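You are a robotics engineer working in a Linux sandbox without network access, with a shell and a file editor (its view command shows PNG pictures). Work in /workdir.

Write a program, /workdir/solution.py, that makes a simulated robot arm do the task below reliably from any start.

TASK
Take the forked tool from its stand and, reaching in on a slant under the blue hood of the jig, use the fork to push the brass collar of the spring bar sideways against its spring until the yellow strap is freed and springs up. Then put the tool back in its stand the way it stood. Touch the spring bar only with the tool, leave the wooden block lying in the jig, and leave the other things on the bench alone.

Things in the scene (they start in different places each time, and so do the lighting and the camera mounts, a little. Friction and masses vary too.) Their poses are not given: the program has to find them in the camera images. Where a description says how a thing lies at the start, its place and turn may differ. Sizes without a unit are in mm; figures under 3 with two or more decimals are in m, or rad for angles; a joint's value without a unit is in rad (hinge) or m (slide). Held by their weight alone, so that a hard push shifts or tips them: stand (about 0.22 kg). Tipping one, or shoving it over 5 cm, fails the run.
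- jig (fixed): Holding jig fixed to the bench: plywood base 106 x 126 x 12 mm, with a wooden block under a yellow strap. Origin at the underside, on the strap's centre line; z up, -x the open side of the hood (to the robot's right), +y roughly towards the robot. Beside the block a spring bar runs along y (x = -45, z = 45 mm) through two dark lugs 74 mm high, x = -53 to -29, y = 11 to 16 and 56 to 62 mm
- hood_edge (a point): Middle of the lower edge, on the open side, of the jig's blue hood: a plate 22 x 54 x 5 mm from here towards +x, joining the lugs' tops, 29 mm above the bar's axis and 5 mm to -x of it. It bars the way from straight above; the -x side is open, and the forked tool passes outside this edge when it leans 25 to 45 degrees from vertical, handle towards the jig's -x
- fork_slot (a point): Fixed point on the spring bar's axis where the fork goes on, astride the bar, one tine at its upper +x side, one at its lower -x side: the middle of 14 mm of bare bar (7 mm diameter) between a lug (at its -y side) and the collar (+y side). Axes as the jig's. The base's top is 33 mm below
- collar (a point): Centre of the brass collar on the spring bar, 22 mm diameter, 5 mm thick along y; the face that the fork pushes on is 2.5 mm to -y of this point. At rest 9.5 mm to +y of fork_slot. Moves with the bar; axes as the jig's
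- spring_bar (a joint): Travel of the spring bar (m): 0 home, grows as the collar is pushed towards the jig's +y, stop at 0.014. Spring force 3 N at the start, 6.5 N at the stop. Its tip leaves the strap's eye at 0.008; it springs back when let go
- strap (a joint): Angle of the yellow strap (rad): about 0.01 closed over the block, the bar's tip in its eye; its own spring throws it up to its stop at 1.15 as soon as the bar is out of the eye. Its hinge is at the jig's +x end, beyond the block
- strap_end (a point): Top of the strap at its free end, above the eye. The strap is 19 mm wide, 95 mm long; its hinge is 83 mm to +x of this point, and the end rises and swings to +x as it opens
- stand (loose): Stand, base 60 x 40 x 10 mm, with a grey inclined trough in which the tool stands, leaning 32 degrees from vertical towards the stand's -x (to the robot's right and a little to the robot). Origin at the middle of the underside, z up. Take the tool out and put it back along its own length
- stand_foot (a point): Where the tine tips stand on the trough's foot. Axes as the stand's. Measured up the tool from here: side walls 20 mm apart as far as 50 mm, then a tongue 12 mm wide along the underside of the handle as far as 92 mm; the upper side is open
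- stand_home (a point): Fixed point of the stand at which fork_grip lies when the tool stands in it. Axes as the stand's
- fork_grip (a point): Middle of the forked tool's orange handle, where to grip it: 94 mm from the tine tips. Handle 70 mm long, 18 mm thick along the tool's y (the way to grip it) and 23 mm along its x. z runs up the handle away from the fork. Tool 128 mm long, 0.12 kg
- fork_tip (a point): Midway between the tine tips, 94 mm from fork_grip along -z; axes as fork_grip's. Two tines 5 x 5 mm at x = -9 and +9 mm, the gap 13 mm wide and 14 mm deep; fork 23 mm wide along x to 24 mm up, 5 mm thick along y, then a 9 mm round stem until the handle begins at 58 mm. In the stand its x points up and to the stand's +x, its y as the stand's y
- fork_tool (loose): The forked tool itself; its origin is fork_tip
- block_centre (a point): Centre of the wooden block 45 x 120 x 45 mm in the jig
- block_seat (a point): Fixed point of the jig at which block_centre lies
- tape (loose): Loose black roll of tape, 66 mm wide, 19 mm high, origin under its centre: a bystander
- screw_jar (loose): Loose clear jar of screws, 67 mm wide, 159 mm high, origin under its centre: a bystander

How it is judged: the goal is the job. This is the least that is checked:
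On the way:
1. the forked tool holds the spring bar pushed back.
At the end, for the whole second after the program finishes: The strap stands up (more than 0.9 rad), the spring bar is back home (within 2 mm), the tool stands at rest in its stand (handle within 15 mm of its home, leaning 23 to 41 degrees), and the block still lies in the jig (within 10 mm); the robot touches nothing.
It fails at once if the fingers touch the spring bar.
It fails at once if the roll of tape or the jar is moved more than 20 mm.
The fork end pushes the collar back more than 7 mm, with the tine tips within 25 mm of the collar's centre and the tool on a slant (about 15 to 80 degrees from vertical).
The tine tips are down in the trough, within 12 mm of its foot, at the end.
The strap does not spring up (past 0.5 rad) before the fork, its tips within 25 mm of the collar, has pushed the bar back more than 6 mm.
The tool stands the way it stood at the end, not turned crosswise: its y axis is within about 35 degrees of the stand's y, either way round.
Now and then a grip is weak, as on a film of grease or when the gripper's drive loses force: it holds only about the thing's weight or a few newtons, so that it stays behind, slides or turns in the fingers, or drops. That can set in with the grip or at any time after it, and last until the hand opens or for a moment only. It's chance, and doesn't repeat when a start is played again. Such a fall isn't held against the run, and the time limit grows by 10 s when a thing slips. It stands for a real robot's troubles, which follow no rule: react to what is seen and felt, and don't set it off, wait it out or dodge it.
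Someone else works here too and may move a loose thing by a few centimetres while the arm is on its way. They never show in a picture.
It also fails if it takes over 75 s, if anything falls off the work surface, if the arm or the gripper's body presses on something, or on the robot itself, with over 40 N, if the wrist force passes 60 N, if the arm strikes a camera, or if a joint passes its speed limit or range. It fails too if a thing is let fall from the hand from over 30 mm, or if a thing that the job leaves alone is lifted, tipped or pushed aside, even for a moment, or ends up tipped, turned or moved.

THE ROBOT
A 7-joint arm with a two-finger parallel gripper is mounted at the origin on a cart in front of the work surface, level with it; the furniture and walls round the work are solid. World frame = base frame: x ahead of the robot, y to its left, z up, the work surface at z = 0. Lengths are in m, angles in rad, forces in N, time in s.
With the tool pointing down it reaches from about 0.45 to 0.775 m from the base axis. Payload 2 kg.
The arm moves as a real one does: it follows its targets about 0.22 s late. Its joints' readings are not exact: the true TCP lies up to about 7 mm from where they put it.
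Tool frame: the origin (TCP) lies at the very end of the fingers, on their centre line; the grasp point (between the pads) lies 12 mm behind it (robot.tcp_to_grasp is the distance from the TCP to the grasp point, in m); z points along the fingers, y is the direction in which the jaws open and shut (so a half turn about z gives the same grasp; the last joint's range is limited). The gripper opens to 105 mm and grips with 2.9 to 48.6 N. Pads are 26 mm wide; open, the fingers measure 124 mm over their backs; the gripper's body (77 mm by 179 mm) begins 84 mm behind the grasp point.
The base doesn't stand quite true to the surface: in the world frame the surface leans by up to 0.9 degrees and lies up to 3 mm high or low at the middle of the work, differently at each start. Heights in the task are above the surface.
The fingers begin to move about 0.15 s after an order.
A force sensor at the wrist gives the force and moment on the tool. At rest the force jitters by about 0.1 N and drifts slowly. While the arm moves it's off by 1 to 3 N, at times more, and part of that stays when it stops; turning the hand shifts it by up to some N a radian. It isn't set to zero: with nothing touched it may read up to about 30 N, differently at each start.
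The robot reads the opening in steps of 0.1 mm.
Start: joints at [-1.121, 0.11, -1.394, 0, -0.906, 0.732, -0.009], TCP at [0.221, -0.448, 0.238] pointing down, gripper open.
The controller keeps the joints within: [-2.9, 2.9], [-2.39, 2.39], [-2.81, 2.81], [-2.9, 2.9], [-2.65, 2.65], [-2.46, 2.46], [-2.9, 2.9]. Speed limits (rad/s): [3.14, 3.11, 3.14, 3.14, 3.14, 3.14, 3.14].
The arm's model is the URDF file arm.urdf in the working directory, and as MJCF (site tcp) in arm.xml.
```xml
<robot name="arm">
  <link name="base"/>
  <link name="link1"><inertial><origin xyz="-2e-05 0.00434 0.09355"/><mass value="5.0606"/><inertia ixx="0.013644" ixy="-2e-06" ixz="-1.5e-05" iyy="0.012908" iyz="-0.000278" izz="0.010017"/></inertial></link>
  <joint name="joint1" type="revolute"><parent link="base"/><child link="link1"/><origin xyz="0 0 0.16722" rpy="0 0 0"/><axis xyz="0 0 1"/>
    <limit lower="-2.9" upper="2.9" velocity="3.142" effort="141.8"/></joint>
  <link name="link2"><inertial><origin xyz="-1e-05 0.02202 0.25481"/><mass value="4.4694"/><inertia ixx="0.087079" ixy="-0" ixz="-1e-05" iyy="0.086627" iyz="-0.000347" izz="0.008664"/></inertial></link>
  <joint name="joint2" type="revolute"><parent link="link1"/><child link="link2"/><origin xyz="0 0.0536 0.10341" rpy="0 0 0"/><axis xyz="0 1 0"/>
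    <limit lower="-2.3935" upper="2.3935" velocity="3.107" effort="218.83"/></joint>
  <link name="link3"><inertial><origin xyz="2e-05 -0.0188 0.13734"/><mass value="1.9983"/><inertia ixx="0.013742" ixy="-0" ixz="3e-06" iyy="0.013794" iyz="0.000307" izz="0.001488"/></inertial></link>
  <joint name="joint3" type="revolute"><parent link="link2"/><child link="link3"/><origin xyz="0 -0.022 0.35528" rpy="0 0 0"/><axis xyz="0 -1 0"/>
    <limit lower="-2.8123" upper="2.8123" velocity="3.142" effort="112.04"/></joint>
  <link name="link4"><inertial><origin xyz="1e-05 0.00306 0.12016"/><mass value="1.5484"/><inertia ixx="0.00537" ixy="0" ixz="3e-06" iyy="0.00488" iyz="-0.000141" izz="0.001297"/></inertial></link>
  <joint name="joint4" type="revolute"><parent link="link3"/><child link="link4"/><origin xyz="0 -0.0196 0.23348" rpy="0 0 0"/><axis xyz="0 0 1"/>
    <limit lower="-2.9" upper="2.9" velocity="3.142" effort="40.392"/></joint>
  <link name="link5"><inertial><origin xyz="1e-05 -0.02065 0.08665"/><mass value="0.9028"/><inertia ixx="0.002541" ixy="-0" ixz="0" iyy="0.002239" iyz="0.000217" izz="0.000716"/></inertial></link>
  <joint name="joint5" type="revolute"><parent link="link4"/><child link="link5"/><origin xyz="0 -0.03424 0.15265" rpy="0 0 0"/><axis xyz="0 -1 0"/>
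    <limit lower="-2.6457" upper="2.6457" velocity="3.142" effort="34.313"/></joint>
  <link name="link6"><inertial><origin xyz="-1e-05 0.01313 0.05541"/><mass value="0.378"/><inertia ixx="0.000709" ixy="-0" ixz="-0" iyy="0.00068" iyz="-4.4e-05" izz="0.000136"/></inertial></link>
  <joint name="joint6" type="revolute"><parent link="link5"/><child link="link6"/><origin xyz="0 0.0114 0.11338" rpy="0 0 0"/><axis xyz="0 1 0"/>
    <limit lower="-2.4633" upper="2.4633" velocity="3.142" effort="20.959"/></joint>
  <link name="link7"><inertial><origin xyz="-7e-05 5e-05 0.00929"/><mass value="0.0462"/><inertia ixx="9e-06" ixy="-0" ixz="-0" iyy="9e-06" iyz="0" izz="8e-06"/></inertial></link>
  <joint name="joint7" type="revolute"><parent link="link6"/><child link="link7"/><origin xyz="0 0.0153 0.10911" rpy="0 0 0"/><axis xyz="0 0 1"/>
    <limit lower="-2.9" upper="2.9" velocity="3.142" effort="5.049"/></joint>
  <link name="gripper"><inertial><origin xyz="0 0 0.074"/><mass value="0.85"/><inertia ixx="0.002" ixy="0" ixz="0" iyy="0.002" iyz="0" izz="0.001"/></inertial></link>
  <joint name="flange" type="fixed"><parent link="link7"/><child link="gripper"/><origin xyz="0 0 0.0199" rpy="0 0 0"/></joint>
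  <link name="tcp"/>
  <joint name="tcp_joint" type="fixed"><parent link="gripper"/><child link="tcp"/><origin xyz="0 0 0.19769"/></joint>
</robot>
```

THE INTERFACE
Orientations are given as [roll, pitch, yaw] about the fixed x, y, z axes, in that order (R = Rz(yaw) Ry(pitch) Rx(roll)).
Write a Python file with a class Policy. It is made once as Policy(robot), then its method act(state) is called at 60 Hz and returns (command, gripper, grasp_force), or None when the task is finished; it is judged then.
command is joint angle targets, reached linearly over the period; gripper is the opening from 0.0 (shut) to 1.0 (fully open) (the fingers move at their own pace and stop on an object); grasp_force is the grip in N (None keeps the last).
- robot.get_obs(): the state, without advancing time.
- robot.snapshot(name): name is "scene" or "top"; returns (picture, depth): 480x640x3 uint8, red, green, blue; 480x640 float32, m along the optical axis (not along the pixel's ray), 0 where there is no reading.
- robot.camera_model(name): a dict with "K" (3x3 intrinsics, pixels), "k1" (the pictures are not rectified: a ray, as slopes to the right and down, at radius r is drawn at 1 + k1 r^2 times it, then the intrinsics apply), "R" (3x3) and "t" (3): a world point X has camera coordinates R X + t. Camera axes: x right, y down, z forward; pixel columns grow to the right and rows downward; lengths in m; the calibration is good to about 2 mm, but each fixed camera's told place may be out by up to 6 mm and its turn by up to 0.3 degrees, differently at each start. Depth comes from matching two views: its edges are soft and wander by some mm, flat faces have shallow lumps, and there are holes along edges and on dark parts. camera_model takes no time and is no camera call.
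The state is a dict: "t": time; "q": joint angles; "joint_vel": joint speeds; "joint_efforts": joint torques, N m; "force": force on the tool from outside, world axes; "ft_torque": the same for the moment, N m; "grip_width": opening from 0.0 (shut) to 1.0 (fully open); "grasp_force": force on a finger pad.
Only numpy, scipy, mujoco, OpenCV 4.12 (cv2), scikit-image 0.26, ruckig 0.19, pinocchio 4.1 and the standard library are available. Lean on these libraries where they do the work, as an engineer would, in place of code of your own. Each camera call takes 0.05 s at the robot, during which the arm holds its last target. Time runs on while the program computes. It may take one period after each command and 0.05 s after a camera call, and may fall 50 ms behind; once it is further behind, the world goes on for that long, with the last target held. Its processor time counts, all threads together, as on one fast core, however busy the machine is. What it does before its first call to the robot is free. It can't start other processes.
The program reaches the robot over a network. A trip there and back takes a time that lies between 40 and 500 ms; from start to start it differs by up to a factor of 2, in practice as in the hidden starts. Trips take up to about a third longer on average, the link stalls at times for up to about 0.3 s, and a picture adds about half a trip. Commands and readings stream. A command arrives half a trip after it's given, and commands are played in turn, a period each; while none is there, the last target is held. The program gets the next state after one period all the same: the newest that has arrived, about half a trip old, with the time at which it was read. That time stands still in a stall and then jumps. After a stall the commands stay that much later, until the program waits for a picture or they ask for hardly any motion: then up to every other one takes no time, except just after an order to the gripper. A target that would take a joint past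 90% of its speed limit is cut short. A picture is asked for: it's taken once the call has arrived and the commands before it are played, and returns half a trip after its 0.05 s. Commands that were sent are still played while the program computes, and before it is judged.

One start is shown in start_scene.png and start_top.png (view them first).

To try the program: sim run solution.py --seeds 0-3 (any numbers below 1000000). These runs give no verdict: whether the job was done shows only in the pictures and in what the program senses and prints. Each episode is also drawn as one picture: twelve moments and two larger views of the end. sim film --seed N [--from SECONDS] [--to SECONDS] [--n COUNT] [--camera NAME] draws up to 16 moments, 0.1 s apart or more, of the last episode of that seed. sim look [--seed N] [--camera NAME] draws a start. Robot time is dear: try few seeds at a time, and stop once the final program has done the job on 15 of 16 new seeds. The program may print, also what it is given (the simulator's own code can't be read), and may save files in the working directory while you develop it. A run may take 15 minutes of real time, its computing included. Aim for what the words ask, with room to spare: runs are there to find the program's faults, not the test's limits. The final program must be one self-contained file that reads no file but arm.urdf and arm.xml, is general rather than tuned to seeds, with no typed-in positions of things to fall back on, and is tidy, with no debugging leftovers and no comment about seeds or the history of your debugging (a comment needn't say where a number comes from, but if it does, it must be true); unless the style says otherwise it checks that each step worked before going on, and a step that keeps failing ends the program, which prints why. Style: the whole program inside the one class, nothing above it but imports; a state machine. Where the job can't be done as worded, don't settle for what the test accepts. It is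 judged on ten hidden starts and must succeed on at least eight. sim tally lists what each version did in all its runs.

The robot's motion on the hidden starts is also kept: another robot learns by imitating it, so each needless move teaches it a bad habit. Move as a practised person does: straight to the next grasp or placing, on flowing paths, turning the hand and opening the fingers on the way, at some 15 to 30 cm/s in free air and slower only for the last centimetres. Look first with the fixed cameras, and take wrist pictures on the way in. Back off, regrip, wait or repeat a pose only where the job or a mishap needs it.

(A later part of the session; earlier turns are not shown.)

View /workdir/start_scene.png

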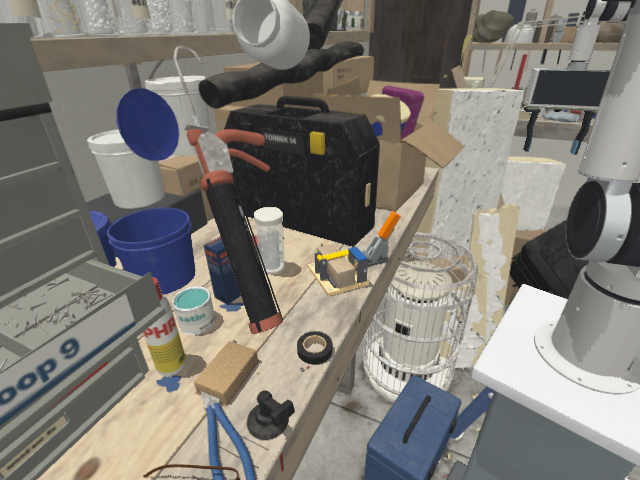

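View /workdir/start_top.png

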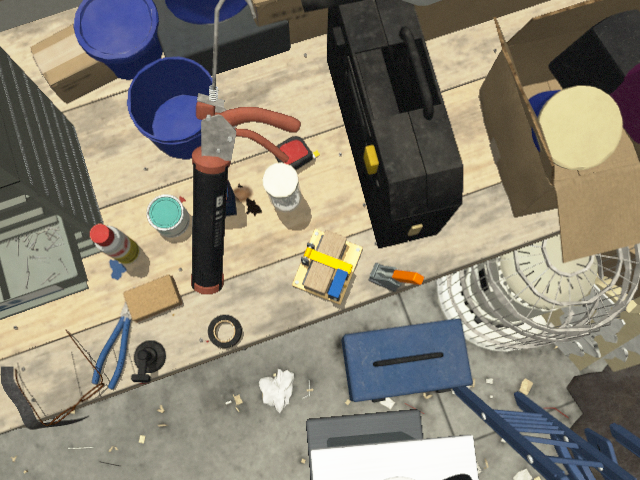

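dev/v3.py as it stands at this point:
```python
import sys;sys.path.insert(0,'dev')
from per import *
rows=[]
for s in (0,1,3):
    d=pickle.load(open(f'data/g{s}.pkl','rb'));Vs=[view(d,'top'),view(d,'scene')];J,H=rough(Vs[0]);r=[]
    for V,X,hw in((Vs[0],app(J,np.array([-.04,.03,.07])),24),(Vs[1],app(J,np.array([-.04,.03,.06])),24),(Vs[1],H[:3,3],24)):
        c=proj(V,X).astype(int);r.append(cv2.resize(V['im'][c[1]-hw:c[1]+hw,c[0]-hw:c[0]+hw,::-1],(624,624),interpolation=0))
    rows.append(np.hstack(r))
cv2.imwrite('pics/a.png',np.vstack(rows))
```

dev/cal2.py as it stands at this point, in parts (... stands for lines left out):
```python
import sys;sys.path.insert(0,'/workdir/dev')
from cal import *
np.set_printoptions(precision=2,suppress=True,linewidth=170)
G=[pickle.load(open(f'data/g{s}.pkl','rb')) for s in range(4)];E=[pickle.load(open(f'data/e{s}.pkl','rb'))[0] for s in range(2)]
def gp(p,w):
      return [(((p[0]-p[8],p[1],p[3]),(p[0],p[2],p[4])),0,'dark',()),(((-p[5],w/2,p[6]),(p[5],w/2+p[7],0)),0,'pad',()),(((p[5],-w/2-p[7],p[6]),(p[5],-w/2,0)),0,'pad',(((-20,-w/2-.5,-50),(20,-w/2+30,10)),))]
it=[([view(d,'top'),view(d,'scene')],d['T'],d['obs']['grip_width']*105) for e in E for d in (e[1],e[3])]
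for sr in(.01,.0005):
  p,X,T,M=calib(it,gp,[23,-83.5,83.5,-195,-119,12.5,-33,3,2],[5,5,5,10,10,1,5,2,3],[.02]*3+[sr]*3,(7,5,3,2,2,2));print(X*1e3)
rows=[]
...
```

```bash
cd /workdir; cat > solution.py <<'E'
import itertools
from types import SimpleNamespace

import cv2
import mujoco
import numpy as np
from scipy.spatial.transform import Rotation


class Policy:
    """Frees the jig's strap with the forked tool and puts the tool back in its stand.

    A state machine: each state is a generator that yields once per control period and returns
    the name of the next state.

        survey -> reach -> aim -> grasp -> carry -> insert -> push -> stow -> seat -> check -> done

    A tool that has slipped in the fingers is stowed and gripped afresh; one that has left them is
    looked for (recover) and picked up again.

    Poses are 4 x 4 matrices in the frame that the two cameras agree on. The hand is located in
    that frame too, so camera and joint errors cancel. The tool's origin is its fork tip; the
    stand's is the trough's foot, z up. Box models are written in mm.
    """

    RATE = 60
    LEAD = 0.11                      # s of velocity feed-forward against the arm's lag
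    FAST, NEAR, SLOW = 0.27, 0.13, 0.035     # m/s: free air, close to things, last centimetres
    TURN_RATE = 1.1                  # rad/s
    FULL_OPENING, OPENING = 0.105, 0.056
    CARRY_FORCE, PUSH_FORCE = 25.0, 48.0
    BUMP_FORCE = 9.0                 # N at the wrist that count as an unplanned contact
    WANTED_ROOM, LEAST_ROOM = 0.016, 0.003
    STAND_LEAN, JIG_LEAN = np.radians(32), np.radians(42)
    SLOT = (-0.045, 0.023, 0.045)    # fork_slot in the jig
    HANDLE_CENTRE = np.array([0, 0, 0.093])
    STAND_OFF = 0.065                # hand back from its grip, for the look before gripping
    JIG_OFF, FORK_DEPTH = 0.036, 0.007       # tine tips short of the bar and past it
    STROKE = 0.016                   # 4.5 mm of play and 11.5 mm of the bar's 14 mm
    DRAW, STAND_ENTRY = 0.065, 0.098         # tips up the trough: past its walls, past its tongue
    MAX_VISITS = 4
    HSV = {"orange": ((7, 165, 55), (19, 255, 255)), "yellow": ((20, 175, 80), (33, 255, 255)),
           "blue": ((101, 120, 50), (116, 255, 255)), "pad": ((88, 45, 65), (104, 170, 255)),
           "dark": ((0, 0, 0), (180, 255, 100))}

    class Failure(Exception):
        """Ends the program; the message says why."""

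    def __init__(self, robot):
        self.robot = robot
        self.model = mujoco.MjModel.from_xml_path("arm.xml")
        self.data = mujoco.MjData(self.model)
        self._build_shapes()
        self.obs = robot.get_obs()
        self.q = np.array(self.obs["q"])
        self.last_q, self.rest_q = self.q.copy(), self.q.copy()
        self.opening, self.grip_force = self.FULL_OPENING, self.CARRY_FORCE
        self.hand_shift, self.hand_twist = np.eye(4), np.eye(4)    # seen hand = shift @ fk @ twist
        self.camera_gap = 0.0        # how far the two cameras' rays pass each other
        self.views = self.jig = self.stand = self.tool = self.scenery = None
        self.grip = None             # the chosen grip; grip.hand is the hand's pose in the tool
        self.force_zero = np.zeros(3)
        self.exit = []               # waypoints that lead the tool out of where it is
        self.strap_up = self.in_stand = self.disturbed = False
        self.visits = {}
        self.state, self.steps = "survey", self._survey()

    def act(self, state):
        self.obs = state
        while self.state not in ("done", "failed"):
            try:
                next(self.steps)
            except StopIteration as end:
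                self._enter(end.value)
            except self.Failure as why:
                self._give_up(why)
            else:
                command = self.q + self.LEAD * self.RATE * (self.q - self.last_q)
                self.last_q = self.q
                return command, self.opening / self.FULL_OPENING, self.grip_force
        return None

    def _enter(self, name):
        self.visits[name] = self.visits.get(name, 0) + 1
        if self.visits[name] > self.MAX_VISITS:
            self._give_up(f"'{name}' has been tried {self.MAX_VISITS} times without success")
        elif name == "done":
            self.state = name
            self._say("the strap is up and the tool is back in its stand")
        else:
            self.state, self.steps = name, getattr(self, "_" + name)()

    def _give_up(self, why):
        self._say(f"giving up: {why}")
        self.state = "failed"

    def _say(self, text):
        print(f"{self.obs['t']:5.1f} s {self.state}: {text}")

    # ---------------------------------------------------------------- states

    def _survey(self):
        """Find the jig, the tool and whatever stands in the way."""
        yield from self._look(settle=0)
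        if not (self._find_jig() and self._find_standing_tool()):
            self._say("the jig or the tool is not to be seen")
            return "survey"
        self.scenery = self._map_scenery()
        return "reach"

    def _reach(self):
        """Choose a grip that has room all through the job, and go to just short of it."""
        self.grip = self._choose_grip()
        self.opening = self.OPENING
        yield from self._move(self._route(self._hand(), self._short_of_grip(), holding=False))
        return "aim"

    def _aim(self):
        """Look at hand and tool together: the tool may have been moved meanwhile."""
        yield from self._look()
        if not self._find_hand(reach=0.018):
            self._say("the hand is not to be seen")
            return "aim"
        expected = self._short_of_grip()
        if not (self._find_loose_tool() if self.disturbed else self._find_standing_tool()):
            self._say("the tool is not to be seen")
            return "aim"
        if self._apart(expected, self._short_of_grip())[0] > 0.012:
            self._say("the tool has been moved")
            self.grip = self._choose_grip()
            if self._apart(self._hand(), self._short_of_grip())[1] > 0.5:
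                return "reach"
        return "grasp"

    def _grasp(self):
        goal = self.tool @ self.grip.hand
        start = self._short_of_grip()
        path = [(goal @ self._pose((0, 0, -0.05)), self.NEAR),
                (goal @ self._pose((0, 0, -0.012)), self.NEAR), (goal, 2 * self.SLOW)]
        if self._apart(self._hand(), start)[0] > 0.02:
            path = self._route(self._hand(), start, holding=False) + path
        if not (yield from self._move(path, self._bumped)):
            self.opening, self.grip_force = 0.0, self.CARRY_FORCE
            yield from self._wait_for_fingers()
            if abs(self._width() - self.grip.width) < 0.003:
                self.disturbed = True
                if not self.in_stand:
                    self.exit = [(self._pose((0, 0, 0.06)) @ goal, self.NEAR)]
                    return "stow"
                self.exit = [(self._holding(self.tool, (0, 0, 0.01)), 2 * self.SLOW),
                             (self._holding(self.tool, (0.002, 0, self.DRAW)), self.NEAR)]
                return "carry"
        self._say("the fingers did not close on the handle")
        self.opening = self.OPENING
        yield from self._wait(0.3)
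        yield from self._move([(start, self.NEAR)])
        return "aim"

    def _carry(self):
        """Draw the tool, bring its tips to just short of the bar, and see how it lies in the hand."""
        goal = self._holding(self._at_slot(), (0, 0, self.JIG_OFF))
        lead_in = self._holding(self._at_slot(), (-0.004, 0, self.JIG_OFF + 0.018))
        path = self.exit + self._route(self.exit[-1][0], lead_in) + [(goal, self.NEAR)]
        mishap = yield from self._move(path, self._dropped)
        return "recover" if mishap else (yield from self._inspect_at_jig())

    def _insert(self):
        """Slide the fork astride the bar."""
        slot = self._at_slot()
        path = [(self._holding(slot, (0, 0, self.JIG_OFF - 0.008)), 2 * self.SLOW),
                (self._holding(slot, (0, 0, 0.012)), 2 * self.SLOW),
                (self._holding(slot, (0, 0, -self.FORK_DEPTH)), self.SLOW)]
        mishap = yield from self._move(path, self._bumped_or_dropped, confirm=True)
        if not mishap:
            return "push"
        self._say(mishap)
        yield from self._move([(self._holding(slot, (0, 0, self.JIG_OFF)), self.NEAR)], smooth=0.15)
        return (yield from self._inspect_at_jig())

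    def _push(self):
        """Push the collar back until the strap is seen standing up."""
        slot = self._at_slot()
        self.grip_force = self.PUSH_FORCE
        for stroke in (self.STROKE, self.STROKE + 0.003):
            yield from self._move([(self._holding(slot, (0, stroke, -self.FORK_DEPTH)), self.SLOW)])
            yield from self._wait(0.25)
            self.strap_up = self._sees_strap_up(self._snap("top"))
            if self.strap_up or self._wrist_force() > 14:
                break
        self.exit = [(self._holding(slot, (0, 0.002, -self.FORK_DEPTH)), 1.5 * self.SLOW),
                     (self._holding(slot, (0, 0, 0.012)), 2 * self.SLOW),
                     (self._holding(slot, (0, 0, self.JIG_OFF)), self.NEAR)]
        if self.strap_up:
            self.exit.append((self._holding(slot, (-0.004, 0, self.JIG_OFF + 0.018)), self.NEAR))
            return "stow"
        self._say("the strap has not sprung up")
        yield from self._move(self.exit)
        self.grip_force = self.CARRY_FORCE
        return (yield from self._inspect_at_jig())

    def _stow(self):
        """Bring the tool in line above the trough, and look at both."""
        start = self.exit[-1][0] if self.exit else self._hand()
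        mishap = yield from self._move(self.exit + self._route(start, self._above_stand()), self._dropped)
        self.exit = []
        self.grip_force = self.CARRY_FORCE
        if mishap:
            return "recover"
        yield from self._look()
        if self._find_held_tool() is None:
            return "recover"
        if not self._find_stand():
            self._say("the stand is not to be seen")
            return "stow"
        distance, angle = self._apart(self._hand(), self._above_stand())
        return "stow" if distance > 0.06 or angle > 0.35 else "seat"

    def _seat(self):
        """Lower the tool along the trough, let go and draw the hand back."""
        home, above = self._home(), self._above_stand()
        path = [(self._holding(home, (0.005, 0, self.STAND_ENTRY - 0.012)), self.NEAR),
                (self._holding(home, (0.003, 0, 0.018)), self.NEAR),
                (self._holding(home, (0.0012, 0, 0.002)), self.SLOW)]
        if self._apart(self._hand(), above)[0] > 0.015:
            path.insert(0, (above, self.NEAR))
        mishap = yield from self._move(path, self._bumped_or_dropped, confirm=True)
        if mishap:
            self._say(mishap)
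            if self._dropped():
                return "recover"
            self.exit = [(above, self.NEAR)]
            return "stow"
        self.opening = self.OPENING
        yield from self._wait(0.3)
        self.tool = home
        yield from self._move([(self._hand() @ self._pose((0, 0, -self.STAND_OFF)), self.NEAR)])
        return "check"

    def _check(self):
        """Finish if all is as it should be; otherwise take the tool again."""
        yield from self._look()
        if not self._find_loose_tool():
            raise self.Failure("the tool is nowhere on the bench")
        self.strap_up = self._sees_strap_up(self.views[0])
        if not self.in_stand:
            self._say("the tool is not in its stand")
            return "reach"
        if self.strap_up:
            return "done"
        self.grip = self._choose_grip()
        return "grasp" if self._apart(self._hand(), self._short_of_grip())[1] < 0.5 else "reach"

    def _recover(self):
        """The tool has left the fingers: open them clear of it and look for it."""
        self._say("the tool has left the hand")
        self.opening, self.grip_force = self.OPENING, self.CARRY_FORCE
        yield from self._move([(self._hand() @ self._pose((0, 0, -0.03)), self.NEAR)])
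        return "check"

    def _inspect_at_jig(self):
        """Shared ending of the states that leave the fork before the slot: which state is next?"""
        yield from self._look()
        slip = self._find_held_tool()
        if slip is None:
            return "recover"
        self.strap_up = self._sees_strap_up(self.views[0])
        if slip[0] > 0.008 or slip[1] > 0.15 or self.strap_up:
            self._say(f"slipped {1e3 * slip[0]:.0f} mm and {np.degrees(slip[1]):.0f} degrees in the hand")
            self.exit = [(self._pose(0.02 * self._at_slot()[:3, 2]) @ self._hand(), self.NEAR)]
            return "stow"
        return "insert"

    # ---------------------------------------------------------------- places and shapes

    @staticmethod
    def _pose(position=(0, 0, 0), turn=(0, 0, 0)):
        pose = np.eye(4)
        pose[:3, :3] = cv2.Rodrigues(np.array(turn, float))[0]
        pose[:3, 3] = position
        return pose

    @staticmethod
    def _apply(pose, points):
        return points @ pose[:3, :3].T + pose[:3, 3]

    @staticmethod
    def _turn_between(a, b):
        return Rotation.from_matrix(b[:3, :3] @ a[:3, :3].T).as_rotvec()

    def _apart(self, a, b):
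        return np.linalg.norm(a[:3, 3] - b[:3, 3]), np.linalg.norm(self._turn_between(a, b))

    def _at_slot(self):
        return self.jig @ self._pose(self.SLOT, (0, -self.JIG_LEAN, 0))

    def _home(self):
        return self.stand @ self._pose(turn=(0, -self.STAND_LEAN, 0))

    def _holding(self, tool, offset):
        """Hand pose that puts the tool at an offset, in its own axes, from the given pose."""
        return tool @ self._pose(offset) @ self.grip.hand

    def _above_stand(self):
        return self._holding(self._home(), (0.008, 0, self.STAND_ENTRY))

    def _short_of_grip(self):
        return self.tool @ self.grip.hand @ self._pose((0, 0, -self.STAND_OFF))

    def _box(self, low, high, colour=None, lean=0.0):
        low, high = np.array(low) / 1e3, np.array(high) / 1e3
        frame = self._pose(turn=(0, -lean, 0)) @ self._pose((low + high) / 2)
        return SimpleNamespace(frame=frame, half=np.abs(high - low) / 2, colour=colour)

    @staticmethod
    def _placed(pose, boxes):
        return [SimpleNamespace(frame=pose @ b.frame, half=b.half, colour=b.colour) for b in boxes]

    def _fill(self, boxes, step=0.007):
        """Points on the faces of boxes."""
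        points = []
        for box in boxes:
            axes = [np.linspace(-h, h, int(2 * h / step) + 2) for h in box.half]
            grid = np.array(list(itertools.product(*axes)))
            points.append(self._apply(box.frame, grid[np.isclose(np.abs(grid), box.half).any(1)]))
        return np.vstack(points)

    def _build_shapes(self):
        """Sizes come from the task's description, completed by measurements in camera pictures."""
        box, lean = self._box, self.STAND_LEAN
        self.jig_marks = [box((-50, 9.5, 79), (-28, 63.5, 79), "blue"),
                          box((-46, -9.5, 63), (28, 9.3, 64.4), "yellow")]
        self.jig_body = [box((-53, 10, 12), (-28, 63, 78)), box((-22, -60, 12), (24, 65, 57)),
                         box((-55, -10, 12), (-46, 10, 66)), box((28, -18, 12), (46, 18, 72)),
                         box((-58, -60, 0), (50, 68, 12))]
        self.raised_strap = self._placed(self._pose((0.035, 0, 0.063), (0, 1.15, 0)),
                                         [box((-88, -9.5, -1), (-15, 9.5, 1))])
        self.handle = [box((-10.9, -8.3, 58.6), (10.9, 8.3, 127.4), "orange")]
        self.fork = [box((-11.5, -2.5, 0), (11.5, 2.5, 24)), box((-4.5, -4.5, 24), (4.5, 4.5, 58))]
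        self.stand_body = [box((-43, -20, -19), (17, 20, -9), "grey"),
                           box((-16, -14, -4), (12, 14, 50), "grey", lean),
                           box((-16, -6, 50), (-12, 6, 92), "grey", lean),
                           box((-16, -14, -5), (19, 14, 0), "grey", lean),
                           box((-42, -12, -9), (-32, 12, 34), "grey")]
        self.panels = [box((22.6, -83.7, -196), (22.6, 83.7, -119.4), "dark"),
                       box((-22.6, -83.7, -196), (-22.6, 83.7, -119.4), "dark")]
        self.housing = [box((-20, -89.5, -194), (20, 89.5, -113)), box((-14, -65, -113), (14, 65, -96))]
        self.bulk = [box((-38.5, -89.5, -198), (38.5, 89.5, -96)), box((-45, -45, -380), (45, 45, -198))]
        self.jig_points = self._fill(self.jig_body)
        self.stand_points = self._fill(self.stand_body, 0.005)
        self.strap_points = self._fill(self.raised_strap)

    def _fingers(self, width):
        half = 500 * width
        return [self._box((-12.5, side * (half + inner), far), (12.5, side * (half + outer), near))
                for side in (1, -1) for inner, outer, far, near in ((3.4, 9.5, -33, 0), (5, 18, -98, -33))]

    def _pads(self, width):
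        half = 500 * width
        return [self._box((-12.2, side * half, -32.2), (12.2, side * (half + 3.4), 0), "pad") for side in (1, -1)]

    # ---------------------------------------------------------------- planning

    def _grips(self):
        """Possible grips, best first. Across the handle's y is the firm one. Across its x, above
        the stand's tongue, lays the wide housing along the tool's plane when room is short."""
        down = self._pose(turn=(np.pi, 0, 0))
        tips = self._pose((0, 0, self.robot.tcp_to_grasp))
        for degrees in (0, 15, -15, 30):
            hand = self._pose((0, 0, 0.094), (0, -np.radians(degrees), 0)) @ down @ tips
            yield SimpleNamespace(hand=hand, width=0.018)
        for angle in np.radians((15, 30, 0, 45, 55)):
            height = 0.097 + 0.012 * (np.cos(angle) + np.sin(angle))
            hand = self._pose((0, 0, height), (-angle, 0, 0)) @ self._pose(turn=(0, 0, np.pi / 2)) @ down @ tips
            yield SimpleNamespace(hand=hand, width=0.023)
        for degrees in (45, -45):
            hand = self._pose((0, 0, 0.098), (0, -np.radians(degrees), 0)) @ down @ tips
            yield SimpleNamespace(hand=hand, width=0.018)

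    def _choose_grip(self):
        """The first grip with the wanted room everywhere it has to go, or else the roomiest."""
        obstacles, others = self._obstacles(), self._obstacles(with_stand=False)
        half_turn = self._pose(turn=(0, 0, np.pi))
        later = [self._home() @ self._pose((0, 0, up)) for up in (0, self.DRAW / 2, self.DRAW, self.STAND_ENTRY)]
        if self.in_stand:
            later += [self._at_slot() @ self._pose((0, 0, up)) for up in (-self.FORK_DEPTH, 0.02, 0.054)]
        tools = [self.tool] if self.in_stand else [self.tool, self.tool @ half_turn]
        best = None
        for grip, tool in itertools.product(self._grips(), tools):
            if not self.in_stand and not self._fit_to_bench(grip, tool):
                continue
            taking = tool @ grip.hand
            hands = [taking @ self._pose((0, 0, -self.STAND_OFF)), taking] + [t @ grip.hand for t in later]
            room = min(self._room(hand, self.bulk, obstacles) for hand in hands)
            around = others if self.in_stand else obstacles
            room = min(room, 0.002 + 2 * self._room(taking, self._fingers(self.OPENING), around))
            if best is not None and room < best[0] + 0.002:
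                continue
            options = [(self._joint_travel([h @ flip for h in hands]), flip) for flip in (np.eye(4), half_turn)]
            travel, flip = min(options, key=lambda option: option[0])
            if np.isfinite(travel):
                grip = SimpleNamespace(hand=grip.hand @ flip, width=grip.width)
                best = room, grip, tool
                if room >= self.WANTED_ROOM:
                    break
        if best is None or best[0] < self.LEAST_ROOM:
            raise self.Failure("no grip on the tool keeps the hand clear of the things around")
        self.tool = best[2]
        self._say(f"grip across {1e3 * best[1].width:.0f} mm, with {1e3 * best[0]:.0f} mm of room")
        return best[1]

    def _fit_to_bench(self, grip, tool):
        """Raise a grip on a fallen tool until the finger tips clear the bench; False if it won't do."""
        hand = tool @ grip.hand
        if abs(hand[2, 1]) > 0.5 or hand[2, 2] > -0.45:
            return False
        bench = max(self.jig[2, 3], self.stand[2, 3] - 0.019)
        lowest = hand[2, 3] - 0.0125 * abs(hand[2, 0]) - (self.OPENING / 2 + 0.01) * abs(hand[2, 1])
        up = np.array([hand[2, 0], 0, hand[2, 2]])
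        rise = max(0.0, bench + 0.003 - lowest) / (up @ up)
        grip.hand = grip.hand @ self._pose(rise * up)
        return rise < 0.016

    def _joint_travel(self, hands):
        """Joint motion needed to visit the hand poses in turn; infinite if one is out of reach."""
        q, travel = self.q, 0.0
        for hand in hands:
            previous, q = q, self._ik(hand, q, rounds=25)
            if self._apart(self._fk(q), hand)[0] > 0.001 or np.any(np.abs(q) > self.model.jnt_range[:, 1] - 0.2):
                return np.inf
            travel += np.linalg.norm(q - previous)
        return travel

    def _obstacles(self, with_stand=True):
        points = [self.scenery, self._apply(self.jig, self.jig_points)]
        if with_stand:
            points.append(self._apply(self.stand, self.stand_points))
        if self.strap_up:
            points.append(self._apply(self.jig, self.strap_points))
        return np.vstack(points)

    def _room(self, pose, boxes, points):
        """Least distance from boxes on a body to the points; negative when one is inside."""
        room = np.inf
        for box in boxes:
            frame = pose @ box.frame
            beyond = np.abs(frame[:3, :3].T @ (points - frame[:3, 3]).T) - box.half[:, None]
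            inside = beyond.max(0).min()
            room = min(room, inside if inside < 0 else np.sqrt((np.maximum(beyond, 0) ** 2).sum(0).min()))
        return room

    def _between(self, a, b, share):
        pose = self._pose(turn=share * self._turn_between(a, b)) @ a
        pose[:3, 3] = a[:3, 3] + share * (b[:3, 3] - a[:3, 3])
        return pose

    def _route(self, start, goal, holding=True):
        """Waypoints from start to goal: straight, or bowed up and towards the robot no more than needed."""
        points = self._obstacles()
        if holding:
            front = self._placed(np.linalg.inv(self.grip.hand), self.fork + self.handle)
            front.append(self._box((-13, -22, -96), (13, 22, 0)))
        else:
            front = [self._box((-13, -45, -96), (13, 45, 0))]
            points = np.vstack([points, self._apply(self.tool, self._fill(self.handle))])
        groups = (front, self.bulk)
        wanted = [min(self.WANTED_ROOM + 0.004, self._room(start, g, points), self._room(goal, g, points))
                  for g in groups]
        best = None
        bows = itertools.product((0, 0.02, 0.045, 0.08), (0, 0.015, 0.03, 0.05, 0.08))
        for back, up in sorted(bows, key=np.linalg.norm):
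            bow = self._pose((-back, 0, up))
            poses = [start] + [bow @ self._between(start, goal, share) for share in (0.2, 0.8)] + [goal]
            spare = np.inf
            for a, b in zip(poses, poses[1:]):
                distance, angle = self._apart(a, b)
                for share in np.linspace(0, 1, 2 + int((distance + 0.15 * angle) / 0.015))[1:]:
                    pose = self._between(a, b, share)
                    spare = min([spare] + [self._room(pose, g, points) - w for g, w in zip(groups, wanted)])
                    if best is not None and spare < best[0]:
                        break
            if best is None or spare > best[0]:
                best = spare, poses
            if spare > -0.002:
                break
        if best[0] < -0.012:
            raise self.Failure("there is no clear way for the hand")
        return [(pose, self.FAST) for pose in best[1][1:]]

    # ---------------------------------------------------------------- moving and feeling

    def _fk(self, q):
        self.data.qpos[:] = q
        mujoco.mj_kinematics(self.model, self.data)
        pose = np.eye(4)
        pose[:3, :3], pose[:3, 3] = self.data.site_xmat[0].reshape(3, 3), self.data.site_xpos[0]
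        return pose

    def _ik(self, goal, q, rounds=2, ease=0.1):
        """Damped least squares; the spare joint eases the wrist towards its starting shape."""
        jacobian = np.zeros((6, 7))
        for _ in range(rounds):
            now = self._fk(q)
            mujoco.mj_comPos(self.model, self.data)
            mujoco.mj_jacSite(self.model, self.data, jacobian[:3], jacobian[3:], 0)
            error = np.r_[goal[:3, 3] - now[:3, 3], self._turn_between(now, goal)]
            pull = ease * (self.rest_q - q) * (0, 0, 0, 1, 1, 1, 0)
            step = pull + jacobian.T @ np.linalg.solve(jacobian @ jacobian.T + 1e-5 * np.eye(6),
                                                       error - jacobian @ pull)
            q = q + step * min(1.0, 0.4 / (np.abs(step).max() + 1e-9))
        return q

    def _hand(self):
        return self.hand_shift @ self._fk(self.q) @ self.hand_twist

    def _move(self, waypoints, watch=None, confirm=False, smooth=0.36):
        """Run through (hand pose, speed) waypoints in one smooth motion. Returns early with what
        `watch` reports, if anything; `confirm` keeps watching until the arm is known to be there."""
        start = previous = self._hand()
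        times, knots = [0.0], [np.r_[start[:3, 3], 0, 0, 0]]
        for pose, speed in waypoints:
            distance, angle = self._apart(previous, pose)
            times.append(times[-1] + max(distance / speed, angle / self.TURN_RATE, 1e-3))
            knots.append(np.r_[pose[:3, 3], self._turn_between(start, pose)])
            previous = pose
        window = np.hanning(int(smooth * self.RATE) + 2)[1:-1]
        ticks = np.arange(1 - len(window), times[-1] * self.RATE + len(window)) / self.RATE
        path = np.stack([np.convolve(np.interp(ticks, times, column), window / window.sum(), "valid")
                         for column in np.transpose(knots)], 1)
        unshift, untwist = np.linalg.inv(self.hand_shift), self.hand_twist.T
        for before, point in zip(path, path[1:]):
            pose = self._pose(turn=point[3:]) @ start
            pose[:3, 3] = point[:3]
            self.q = self._ik(unshift @ pose @ untwist, self.q, ease=4 * np.linalg.norm(point[:3] - before[:3]))
            yield
            if watch and watch():
                return watch()
        for _ in range(int(1.5 * self.RATE) if confirm else 0):
            if self._apart(self._fk(self.obs["q"]), self._fk(self.q))[0] < 0.001:
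                break
            yield
            if watch():
                return watch()
        return None

    def _wait(self, seconds):
        for _ in range(round(seconds * self.RATE)):
            yield

    def _wait_for_fingers(self):
        for _ in range(2 * self.RATE):
            yield
            if self._dropped() or (self.obs["grasp_force"] > 1 and self._width() < self.grip.width + 0.002):
                return

    def _width(self):
        return self.obs["grip_width"] * self.FULL_OPENING

    def _wrist_force(self):
        return np.linalg.norm(self.obs["force"] - self.force_zero)

    def _bumped(self):
        return "bumped into something" if self._wrist_force() > self.BUMP_FORCE else None

    def _dropped(self):
        return "the fingers are empty" if self._width() < 0.012 else None

    def _bumped_or_dropped(self):
        return self._bumped() or self._dropped()

    # ---------------------------------------------------------------- cameras

    def _look(self, settle=0.2):
        """Let the arm come to rest, take both pictures, and zero the wrist force."""
        yield from self._wait(settle)
        self.views = [self._snap("top"), self._snap("scene")]
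        self.obs = self.robot.get_obs()
        self.force_zero = np.array(self.obs["force"])

    def _snap(self, name):
        view = SimpleNamespace(**self.robot.camera_model(name))
        view.rgb, view.depth = self.robot.snapshot(name)
        view.eye = -view.R.T @ view.t
        hsv = cv2.cvtColor(view.rgb, cv2.COLOR_RGB2HSV)
        view.masks = {colour: np.float32(cv2.inRange(hsv, *limits) > 0) for colour, limits in self.HSV.items()}
        red, _, blue = cv2.split(np.float32(view.rgb))
        warmth = (red - blue) / (red + blue + 1)
        view.masks["grey"] = np.float32((np.abs(warmth + 0.04) < 0.09) & (hsv[..., 2] > 35))
        return view

    @staticmethod
    def _project(view, points):
        local = points @ view.R.T + view.t
        slope = local[..., :2] / local[..., 2:]
        slope = slope * (1 + view.k1 * (slope ** 2).sum(-1, keepdims=True))
        return slope @ view.K[:2, :2].T + view.K[:2, 2]

    @staticmethod
    def _cloud(view, rows, columns):
        drawn = (np.stack([columns, rows], -1) - view.K[:2, 2]) / np.diag(view.K)[:2]
        slope = drawn / (1 + view.k1 * (drawn ** 2).sum(-1, keepdims=True))
        depth = view.depth[rows, columns][:, None]
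        return ((np.c_[slope * depth, depth] - view.t) @ view.R)[depth[:, 0] > 0]

    @staticmethod
    def _sample(image, pixels):
        return cv2.remap(image, np.float32(pixels), None, cv2.INTER_LINEAR)

    def _blobs(self, view, colour):
        """Point clouds of the patches of one colour that lie low over the bench, largest first."""
        count, labels, stats, _ = cv2.connectedComponentsWithStats(np.uint8(view.masks[colour]))
        clouds = [self._cloud(view, *np.nonzero(labels == i)) for i in range(1, count) if stats[i, 4] > 35]
        return sorted((c for c in clouds if len(c) > 20 and -0.02 < np.median(c[:, 2]) < 0.14), key=len, reverse=True)

    @staticmethod
    def _long_axis(points):
        return np.linalg.eigh(np.cov(points.T))[1][:, -1]

    def _map_scenery(self):
        """Thinned point cloud of all that stands around, without the jig, the stand and the hand."""
        clouds = []
        for view, other in (self.views, self.views[::-1]):
            points = self._cloud(view, *np.mgrid[:480:2, :640:2].reshape(2, -1))
            points = points[(points[:, 2] > 0.02) & (points[:, 2] < 0.5)
                            & (np.linalg.norm(points[:, :2] - self.stand[:2, 3], axis=1) < 0.42)]
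            behind = cv2.remap(other.depth, np.float32(self._project(other, points))[None], None, cv2.INTER_NEAREST)[0]
            clouds.append(points[behind < points @ other.R[2] + other.t[2] + 0.04])    # else seen through
        points = np.vstack(clouds)
        known = (self._placed(self.jig, [self._box((-85, -100, 0), (70, 85, 100))])
                 + self._placed(self.stand, [self._box((-105, -45, -20), (35, 35, 125))])
                 + self._placed(self._hand(), [self._box((-80, -130, -450), (80, 130, 40))]))
        for box in known:
            points = points[(np.abs(self._apply(np.linalg.inv(box.frame), points)) > box.half).any(1)]
        points = points[np.linalg.norm(points[:, :2], axis=1) > 0.3]
        cells = np.int64(points / 0.009 + 500) @ (1, 1000, 1000000)
        return points[np.unique(cells, return_index=True)[1]]

    # ---------------------------------------------------------------- fitting models to the pictures

    def _outline(self, view, boxes, screens):
        """Points on the unhidden outline of placed boxes: per colour, the points, their pixels and
        the outward directions in the picture."""
        outline = {}
        for box in boxes:
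            eye = self._apply(np.linalg.inv(box.frame), view.eye)
            rows = []
            for a, side_b, side_c in itertools.product(range(3), (-1, 1), (-1, 1)):
                b, c = (a + 1) % 3, (a + 2) % 3
                if (side_b * eye[b] > box.half[b]) != (side_c * eye[c] > box.half[c]):
                    outward = np.roll((0, side_b, side_c), a)
                    along = np.arange(0.003 - box.half[a], box.half[a] - 0.003, 0.0015)
                    points = outward * box.half + along[:, None] * np.eye(3)[a]
                    normals = np.cross(np.eye(3)[a], points - eye)
                    rows.append(np.c_[points, normals * np.sign(normals @ outward)[:, None]])
            rows = np.vstack(rows)
            points, normals = self._apply(box.frame, rows[:, :3]), rows[:, 3:] @ box.frame[:3, :3].T
            seen = np.ones(len(points), bool)
            for other in screens:
                seen &= ~self._crosses(points, view.eye, other, start=0.0)
            for other in boxes:
                if other is not box and other.colour == box.colour == "grey":
                    seen &= ~self._crosses(points, view.eye, other, start=-1.0)
            if seen.any():
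                pixels = self._project(view, points[seen])
                outward = self._project(view, points[seen] + 1e-3 * normals[seen]) - pixels
                outward /= np.linalg.norm(outward, axis=1, keepdims=True)
                outline.setdefault(box.colour, []).append(np.c_[points[seen], pixels, outward])
        return {colour: np.split(np.vstack(rows), (3, 5), 1) for colour, rows in outline.items()}

    def _crosses(self, points, eye, box, start):
        """Whether the lines of sight from the points (0) to the eye (1) meet the box beyond `start`."""
        inverse = np.linalg.inv(box.frame)
        points, half = self._apply(inverse, points), box.half + (0.001 if box.colour != "finger" else -0.001)
        rays = self._apply(inverse, eye) - points
        a, b = (-half - points) / rays, (half - points) / rays
        return np.maximum(a, b).min(1) > np.maximum(np.minimum(a, b).max(1), start)

    def _edges(self, view, colour, pixels, outward, reach):
        """Where the colour ends near each outline pixel, to a fraction of a pixel, and where it does."""
        def profile(image, at, steps):
            return self._sample(image, at[:, None] + steps[:, None] * outward[:, None])

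        steps = np.arange(-reach - 1, reach + 1.1, 0.5)
        inside = profile(view.masks[colour], pixels, steps) > 0.5
        ends = inside[:, :-3] & inside[:, 1:-2] & ~inside[:, 2:-1] & ~inside[:, 3:]
        places = steps[1:-2] + 0.25
        if reach > 2:
            pixels = pixels + outward * places[np.where(ends, np.abs(places), np.inf).argmin(1), None]
        for _ in range(2):
            shades = np.float32(profile(view.rgb, pixels, np.arange(-1.5, 1.6, 0.25)))
            if colour in ("orange", "yellow", "grey"):
                shades -= 0.6 * shades.mean(2, keepdims=True)
            shades = shades - shades[:, -1:]
            share = (shades * shades[:, :1]).sum(2) / ((shades[:, :1] ** 2).sum(2) + 1e-6)
            pixels = pixels + outward * (0.25 * np.clip(share, 0, 1).sum(1, keepdims=True) - 1.625)
        return pixels, ends.any(1)

    def _splits(self, point):
        """Per camera, the direction in which it is shifted to close a unit gap between their rays."""
        across = np.cross(self.views[0].eye - point, self.views[1].eye - point)
        return np.outer((0.5, -0.5), across / np.linalg.norm(across))

    def _search(self, boxes, poses, shifts, screens=()):
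        """Coarse search: the pose and shift at which the outline best borders its colours."""
        best = -np.inf, None
        for pose in poses:
            centre = (pose @ boxes[0].frame)[:3, 3]
            score = np.zeros(len(shifts))
            for view, split in zip(self.views, self._splits(centre) * self.camera_gap):
                moves = np.int32(np.round(self._project(view, centre + shifts) - self._project(view, centre)))
                span = np.abs(moves).max()
                placed = self._placed(self._pose(split) @ pose, boxes)
                for colour, (_, pixels, outward) in self._outline(view, placed, screens).items():
                    corner = np.floor(pixels.min(0)) - 3
                    size = np.int32(pixels.max(0) - corner + 4)
                    template = np.zeros(size[::-1], np.float32)
                    for sign in (1, -1):
                        x, y = np.int32(np.round(pixels - sign * 1.3 * outward - corner)).T
                        np.add.at(template, (y, x), sign)
                    window = cv2.getRectSubPix(view.masks[colour], tuple(size + 2 * span), tuple(corner + (size - 1) / 2))
                    score += cv2.matchTemplate(window, template, cv2.TM_CCORR)[moves[:, 1] + span, moves[:, 0] + span]
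            if score.max() > best[0]:
                best = score.max(), self._pose(shifts[score.argmax()]) @ pose
        return best[1]

    @staticmethod
    def _grid(reaches, axes=np.eye(3)):
        steps = [np.arange(-round(r / 0.002), round(r / 0.002) + 1) * 0.002 for r in reaches]
        return np.stack(np.meshgrid(*steps), -1).reshape(-1, 3) @ axes.T

    def _turned(self, pose, pivot, turn):
        return self._pose(pivot, turn) @ self._pose(-pivot) @ pose

    def _fit(self, boxes, pose, spread, axes=np.eye(3), screens=(), reaches=(3, 2, 2), gap_spread=0.001):
        """Robust Gauss-Newton fit of the outline to the edges in both pictures. `spread` is the
        prior on the shift along and the turn about `axes`. Returns the pose, the camera gap, and the
        number and the share of outline points that match."""
        pivot = (pose @ boxes[0].frame)[:3, 3]
        splits = self._splits(pivot)
        weights = np.r_[spread, gap_spread] ** -2.0
        change = np.zeros(7)

        def changed():
            return self._pose(axes @ change[:3]) @ self._turned(pose, pivot, axes @ change[3:6])

        for reach in reaches:
            slopes, misses, total = [np.zeros((0, 7))], [np.zeros(0)], 0
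            for view, split in zip(self.views, splits):
                placed = self._placed(self._pose(split * (self.camera_gap + change[6])) @ changed(), boxes)
                for colour, (points, pixels, outward) in self._outline(view, placed, screens).items():
                    edges, found = self._edges(view, colour, pixels, outward, reach)
                    moved = self._project(view, points[:, None] + 1e-4 * np.eye(3)) - pixels[:, None]
                    gradient = (moved * outward[:, None]).sum(2) / 1e-4
                    lever = np.cross(points - pivot - axes @ change[:3], gradient)
                    slopes.append(np.c_[gradient @ axes, lever @ axes, gradient @ split][found])
                    misses.append(((pixels - edges) * outward).sum(1)[found])
                    total += len(points)
            slopes, misses, step = np.vstack(slopes), np.concatenate(misses), np.zeros(7)
            for _ in range(5):
                trust = 1 / (1 + ((misses + slopes @ step) / (0.2 * reach)) ** 2)
                step = -np.linalg.solve(slopes.T @ (trust[:, None] * slopes) + np.diag(weights),
                                        slopes.T @ (trust * misses) + weights * change)
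            change += step
        matches = int((np.abs(misses + slopes @ step) < 0.6).sum())
        return SimpleNamespace(pose=changed(), gap=self.camera_gap + change[6], matches=matches,
                               share=matches / max(total, 1))

    # ---------------------------------------------------------------- finding things

    def _find_jig(self):
        """From the blue hood beside the yellow strap; also settles the gap between the cameras."""
        top = self.views[0]
        pairs = itertools.product(self._blobs(top, "yellow"), self._blobs(top, "blue"))
        for strap, hood in pairs:
            centre = np.median(hood, 0)
            to_strap = (np.median(strap, 0) - centre)[:2]
            if not 0.035 < np.linalg.norm(to_strap) < 0.07:
                continue
            axis = self._long_axis(strap[:, :2])
            axis *= np.sign(axis @ to_strap)
            pose = self._pose(centre, (0, 0, np.arctan2(axis[1], axis[0]))) @ self._pose((0.039, -0.0365, -0.077))
            spread = (0.02, 0.02, 0.02, 0.008, 0.008, 0.2)
            for reaches in ((7, 5, 3), (3, 2, 2)):
                fit = self._fit(self.jig_marks, pose, spread, screens=self._placed(pose, self._strap_screen()),
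                                reaches=reaches, gap_spread=0.02)
                pose, self.camera_gap = fit.pose, fit.gap
            if fit.share > 0.5:
                self.jig = pose
                return True
        return False

    def _strap_screen(self):
        return [self._box((-52, 11, 12), (-29, 62, 77))]

    def _hand_screens(self):
        width = self._width()
        return self._placed(self._hand(), self.housing + self._fingers(width) + self._pads(width))

    def _find_standing_tool(self):
        """The tool as it stands at the start, true in its trough; this places the stand as well."""
        for blob in self._blobs(self.views[0], "orange")[:2]:
            if self.stand is None:
                axis = self._long_axis(blob[:, :2])
                axis *= -np.sign(axis @ np.cov(blob.T)[2, :2])
                height = self.jig[2, 3] + 0.098
                upright = self._pose(np.r_[blob.mean(0)[:2], height], (0, 0, np.arctan2(axis[1], axis[0])))
            else:
                upright = self.stand.copy()
                upright[:3, 3] = np.r_[blob.mean(0)[:2], self._apply(self.tool, self.HANDLE_CENTRE)[2]]
            tilt = self._pose(turn=(0, -self.STAND_LEAN, 0)) @ self._pose(-self.HANDLE_CENTRE)
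            poses = [upright @ self._pose(turn=(0, 0, yaw)) @ tilt for yaw in (-0.3, -0.15, 0, 0.15, 0.3)]
            screens = self._hand_screens()
            pose = self._search(self.handle, poses, self._grid((0.016, 0.016, 0.008)), screens)
            fit = self._fit(self.handle, pose, (0.01, 0.01, 0.01, 0.012, 0.012, 0.2), screens=screens)
            if fit.share > 0.55 and fit.matches > 60:
                self.tool, self.in_stand = fit.pose, True
                self.stand = fit.pose @ self._pose(turn=(0, self.STAND_LEAN, 0))
                return True
        return False

    def _find_hand(self, reach):
        """Locate the hand by its pads and its dark side panels, and correct the kinematics with it."""
        width, hand = self._width(), self._hand()
        marks = self._pads(width) + self.panels if width > 0.04 else self.panels
        fingers = self._fingers(width)
        for box in fingers:
            box.colour = "finger"
        solid = self.housing + fingers
        pose = self._search(marks, [hand], self._grid([reach] * 3), self._placed(hand, solid))
        fit = self._fit(marks, pose, [reach / 2] * 3 + [0.015] * 3, screens=self._placed(pose, solid))
        if fit.share < 0.4 or fit.matches < 40:
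            return False
        kinematic = self._fk(self.q)
        self.hand_shift = self._pose(fit.pose[:3, 3] - kinematic[:3, 3])
        self.hand_twist = np.eye(4)
        self.hand_twist[:3, :3] = kinematic[:3, :3].T @ fit.pose[:3, :3]
        return True

    def _find_held_tool(self):
        """Measure the tool in the hand. Returns how far it has slid and turned, or None if it is gone."""
        if self._dropped():
            return None
        self._find_hand(reach=0.006)
        hand, screens = self._hand(), self._hand_screens()
        axes, expected = hand[:3, :3], hand @ np.linalg.inv(self.grip.hand)
        spread = (0.01, 0.003, 0.01, 0.008, 0.1, 0.008)
        fit = self._fit(self.handle, expected, spread, axes, screens)
        if fit.share < 0.75:
            pads = self._apply(hand, np.array([0, 0, -self.robot.tcp_to_grasp]))
            poses = [self._turned(expected, pads, angle * axes[:, 1]) for angle in np.arange(-1.2, 1.25, 0.12)]
            pose = self._search(self.handle, poses, self._grid((0.03, 0.002, 0.04), axes), screens)
            for _ in range(2):
                other = self._fit(self.handle, pose, spread, axes, screens)
                pose = other.pose
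            fit = max(fit, other, key=lambda f: f.matches)
        if fit.share < 0.4 or fit.matches < 30:
            return None
        centred = self._pose(self.HANDLE_CENTRE)
        self.grip.hand = np.linalg.inv(fit.pose) @ hand
        return self._apart(expected @ centred, fit.pose @ centred)

    def _find_stand(self, tool=None):
        """Check that the stand is where it was, and follow it if it has been moved."""
        tool = self._hand() @ np.linalg.inv(self.grip.hand) if tool is None else tool
        screens = self._hand_screens() + self._placed(tool, self.handle) + self._placed(self.jig, self.jig_body[:2])
        poses = [self.stand @ self._pose(turn=(0, 0, yaw)) for yaw in (0, -0.12, 0.12, -0.24, 0.24, -0.36, 0.36)]
        pose = self._search(self.stand_body, poses, self._grid((0.06, 0.06, 0)), screens)
        fit = self._fit(self.stand_body, pose, (0.01, 0.01, 0.0003, 0.001, 0.001, 0.2), screens=screens)
        if fit.share < 0.25:
            return False
        distance, angle = self._apart(self.stand, fit.pose)
        if distance > 0.003 or angle > 0.08:
            self._say(f"the stand has been moved by {1e3 * distance:.0f} mm")
            self.stand = fit.pose
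        return True

    def _find_loose_tool(self):
        """The tool in any pose: back in its stand, or fallen."""
        screens, spread = self._hand_screens(), (0.01, 0.01, 0.01, 0.1, 0.1, 0.1)
        pose = self._search(self.handle, [self._home()], self._grid((0.01, 0.01, 0.004)), screens)
        fit = self._fit(self.handle, pose, (0.01, 0.01, 0.01, 0.08, 0.08, 0.02), pose[:3, :3], screens)
        if fit.share < 0.65 or fit.matches < 60:
            blobs = self._blobs(self.views[0], "orange") + self._blobs(self.views[1], "orange")
            if not blobs:
                return False
            axis, centre = self._long_axis(blobs[0]), blobs[0].mean(0)
            side = np.cross((0, 0, 1), axis)
            side /= np.linalg.norm(side)
            lying = self._pose(centre)
            lying[:3, :3] = np.c_[side, np.cross(axis, side), axis]
            poses = [lying @ self._pose(turn=(pitch, 0, 0)) @ self._pose(turn=(0, 0, roll)) @ self._pose(-self.HANDLE_CENTRE)
                     for pitch in (-0.6, -0.3, 0, 0.3, 0.6) for roll in (0, np.pi / 2)]
            pose = self._search(self.handle, poses, self._grid((0.016, 0.016, 0.02)), screens)
            for _ in range(2):
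                fit = self._fit(self.handle, pose, spread[:5] + (0.03,), pose[:3, :3], screens)
                pose = fit.pose
            if fit.share < 0.4:
                return False
            fit.pose = self._fork_end_first(pose)
        self.tool = fit.pose
        self._find_stand(self.tool)
        offset = np.linalg.inv(self._home()) @ self.tool
        self.in_stand = np.linalg.norm(offset[:3, 3]) < 0.011 and offset[2, 2] > np.cos(0.15) and abs(offset[1, 1]) > 0.87
        if self.in_stand and offset[1, 1] < 0:
            self.tool = self.tool @ self._pose(turn=(0, 0, np.pi))
        return True

    def _fork_end_first(self, pose):
        """The handle looks the same from both ends: pick the pose that has the grey fork where it should."""
        stem = np.outer(np.linspace(0.016, 0.054, 20), (0, 0, 1))
        swapped = self._turned(pose, self._apply(pose, self.HANDLE_CENTRE), np.pi * pose[:3, 0])

        def merit(option):
            points = self._apply(option, stem)
            grey = np.mean([self._sample(v.masks["grey"], self._project(v, points)[None]) for v in self.views])
            return grey + option[2, 2] - 2 * (points[:, 2].min() < self.jig[2, 3] - 0.01)

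        return max(pose, swapped, key=merit)

    def _sees_strap_up(self, view):
        def yellow(points):
            return self._sample(view.masks["yellow"], self._project(view, self._apply(self.jig, points))[None]).mean()

        closed = np.array([(x, 0, 0.064) for x in np.linspace(-0.044, -0.02, 10)])
        return yellow(closed) < 0.3 and yellow(self.strap_points) > 0.35
E
cat > dev/offline.py <<'E'
import sys,pickle,time,numpy as np,cv2
sys.path.insert(0,'/workdir')
from solution import Policy
from scipy.spatial.transform import Rotation as Rot
np.set_printoptions(precision=2,suppress=True,linewidth=200)
class R:
    tcp_to_grasp=.012
    def __init__(s,d): s.d=d
    def get_obs(s): return s.d['obs']
    def camera_model(s,n): return s.d[n+'_m']
    def snapshot(s,n): return s.d[n][0]
def run(g):
    try:
        while 1: next(g)
    except StopIteration as e: return e.value
def pp(T): return f"{T[:3,3]*1e3} {Rot.from_matrix(T[:3,:3]).as_euler('xyz',True)}"
def spy(P):
    f=P._fit
    def g(b,*a,**k):
        t=time.time();r=f(b,*a,**k);print('     fit',b[0].colour,pp(r.pose),'gap %.1f n %d share %.2f  %.0fms'%(r.gap*1e3,r.matches,r.share,1e3*(time.time()-t)));return r
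    P._fit=g
if __name__=='__main__':
  for s in range(4):
    P=Policy(R(pickle.load(open(f'data/g{s}.pkl','rb'))));spy(P);t=time.time();print(run(P._survey()),len(P.scenery),time.time()-t)
    t=time.time();P.grip=P._choose_grip();print(P.grip.hand[:3,2],time.time()-t);t=time.time();P._route(P._hand(),P._short_of_grip(),False);print(time.time()-t)
    print(pp(P.stand));t=time.time();P._find_stand(P.tool);print(time.time()-t)
  for s in range(2):
    E=pickle.load(open(f'data/e{s}.pkl','rb'))[0];P=Policy(R(E[0]));run(P._survey());spy(P)
    for k in(1,3):
      P.robot.d=E[k];run(P._look());P.q=P.obs['q'];P.hand_shift=np.eye(4);P.hand_twist=np.eye(4);print(P._find_hand(.018),pp(P.hand_shift),pp(P.hand_twist),P._find_standing_tool())
E
OMP_NUM_THREADS=1 python3 dev/offline.py
```

```text
     fit blue [482.74 213.7    1.72] [ 0.36  0.14 82.62] gap 1.8 n 321 share 0.87  45ms
     fit blue [482.47 213.48   1.74] [ 0.57  0.26 82.52] gap 1.8 n 325 share 0.89  21ms
     fit orange [486.32 -56.55  18.64] [ -0.57 -31.8   58.56] gap 2.5 n 237 share 0.97  17ms
reach 8061 0.3655092716217041
  0.0 s survey: grip across 23 mm, with 57 mm of room
[ 0.   -0.26 -0.97] 0.23073554039001465
0.050693511962890625
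[486.32 -56.55  18.64] [-0.49  0.2  58.26]
     fit grey [485.68 -58.17  18.63] [-0.49  0.2  56.1 ] gap 1.6 n 193 share 0.67  49ms
0.2458963394165039
     fit blue [479.14 148.46  -8.05] [-0.26  0.06 75.67] gap 5.0 n 319 share 0.86  19ms
     fit blue [479.2  148.36  -7.88] [-0.4   0.11 75.71] gap 4.8 n 325 share 0.89  19ms
     fit orange [494.89 -63.35  12.2 ] [ -0.85 -32.02  56.21] gap 4.2 n 241 share 0.99  15ms
reach 7365 2.8558454513549805
  0.0 s survey: grip across 18 mm, with 21 mm of room
[ 0. -0. -1.] 0.06367230415344238
0.03525376319885254
[494.89 -63.35  12.2 ] [-0.72 -0.02 55.76]
     fit grey [494.84 -64.12  12.21] [-0.71 -0.11 54.82] gap 4.1 n 173 share 0.61  45ms
0.1558685302734375
     fit blue [533.9  208.56 -17.14] [-0.02  0.02 72.91] gap 2.3 n 168 share 0.76  14ms
     fit blue [533.39 209.81 -15.49] [-0.2   0.08 72.79] gap -0.2 n 254 share 0.70  14ms
     fit orange [491.85 108.03   3.82] [ -0.49 -32.21  70.64] gap -2.1 n 214 share 0.88  10ms
reach 6768 1.6513950824737549
  0.0 s survey: grip across 23 mm, with 60 mm of room
[ 0.   -0.26 -0.97] 0.15674567222595215
0.04169964790344238
[491.85 108.03   3.82] [-0.41 -0.21 70.38]
     fit grey [490.82 105.68   3.79] [-0.41 -0.22 68.81] gap -0.9 n 151 share 0.61  46ms
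0.15518879890441895
     fit blue [568.57 189.47  -4.4 ] [-0.04  0.02 73.47] gap -1.9 n 200 share 0.79  29ms
     fit blue [568.67 189.87  -4.28] [-0.07  0.11 73.6 ] gap -2.0 n 261 share 0.72  20ms
     fit orange [531.67  86.61  14.45] [ -0.43 -32.33  61.02] gap -2.6 n 195 share 0.80  15ms
reach 8379 2.27622389793396
  0.0 s survey: grip across 23 mm, with 24 mm of room
[ 0.   -0.26 -0.97] 0.16179108619689941
0.042934417724609375
[531.67  86.61  14.45] [-0.36 -0.33 60.8 ]
     fit grey [529.14  84.84  14.58] [-0.36 -0.33 58.74] gap -1.4 n 141 share 0.53  40ms
  0.0 s survey: the stand has been moved by 3 mm
0.13704657554626465
     fit pad [ 437.18 -111.5   144.48] [-179.02  -33.32   54.29] gap 4.1 n 721 share 0.81  38ms
     fit orange [486.46 -56.81  18.47] [ -1.   -31.57  58.97] gap 2.5 n 233 share 0.95  13ms
True [-6.22 11.05  0.23] [0. 0. 0.] [0. 0. 0.] [0.64 1.32 0.53] True
     fit pad [391.76 -80.18 180.61] [-178.97  -33.28   54.17] gap 3.9 n 468 share 0.73  38ms
     fit orange [486.41 -57.43  18.17] [ -1.34 -31.36  59.52] gap 2.6 n 239 share 0.98  18ms
True [-5.56 11.03 -0.59] [0. 0. 0.] [0. 0. 0.] [0.63 1.28 0.63] True
     fit pad [461.78  39.17 127.01] [-179.7   -33.56   66.82] gap -4.2 n 665 share 0.74  35ms
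     fit orange [491.95 108.17   3.91] [ -0.89 -32.35  71.38] gap -2.1 n 214 share 0.88  13ms
True [-0.12  1.06 -5.54] [0. 0. 0.] [0. 0. 0.] [ 0.34  1.56 -0.05] True
     fit pad [417.22  69.75 163.67] [-179.65  -33.52   66.8 ] gap -4.6 n 630 share 0.73  36ms
     fit orange [493.22 107.35   3.83] [ -0.78 -32.4   69.42] gap -1.5 n 184 share 0.90  12ms
True [-0.51  1.38 -5.82] [0. 0. 0.] [0. 0. 0.] [ 0.37  1.52 -0.04] True
```

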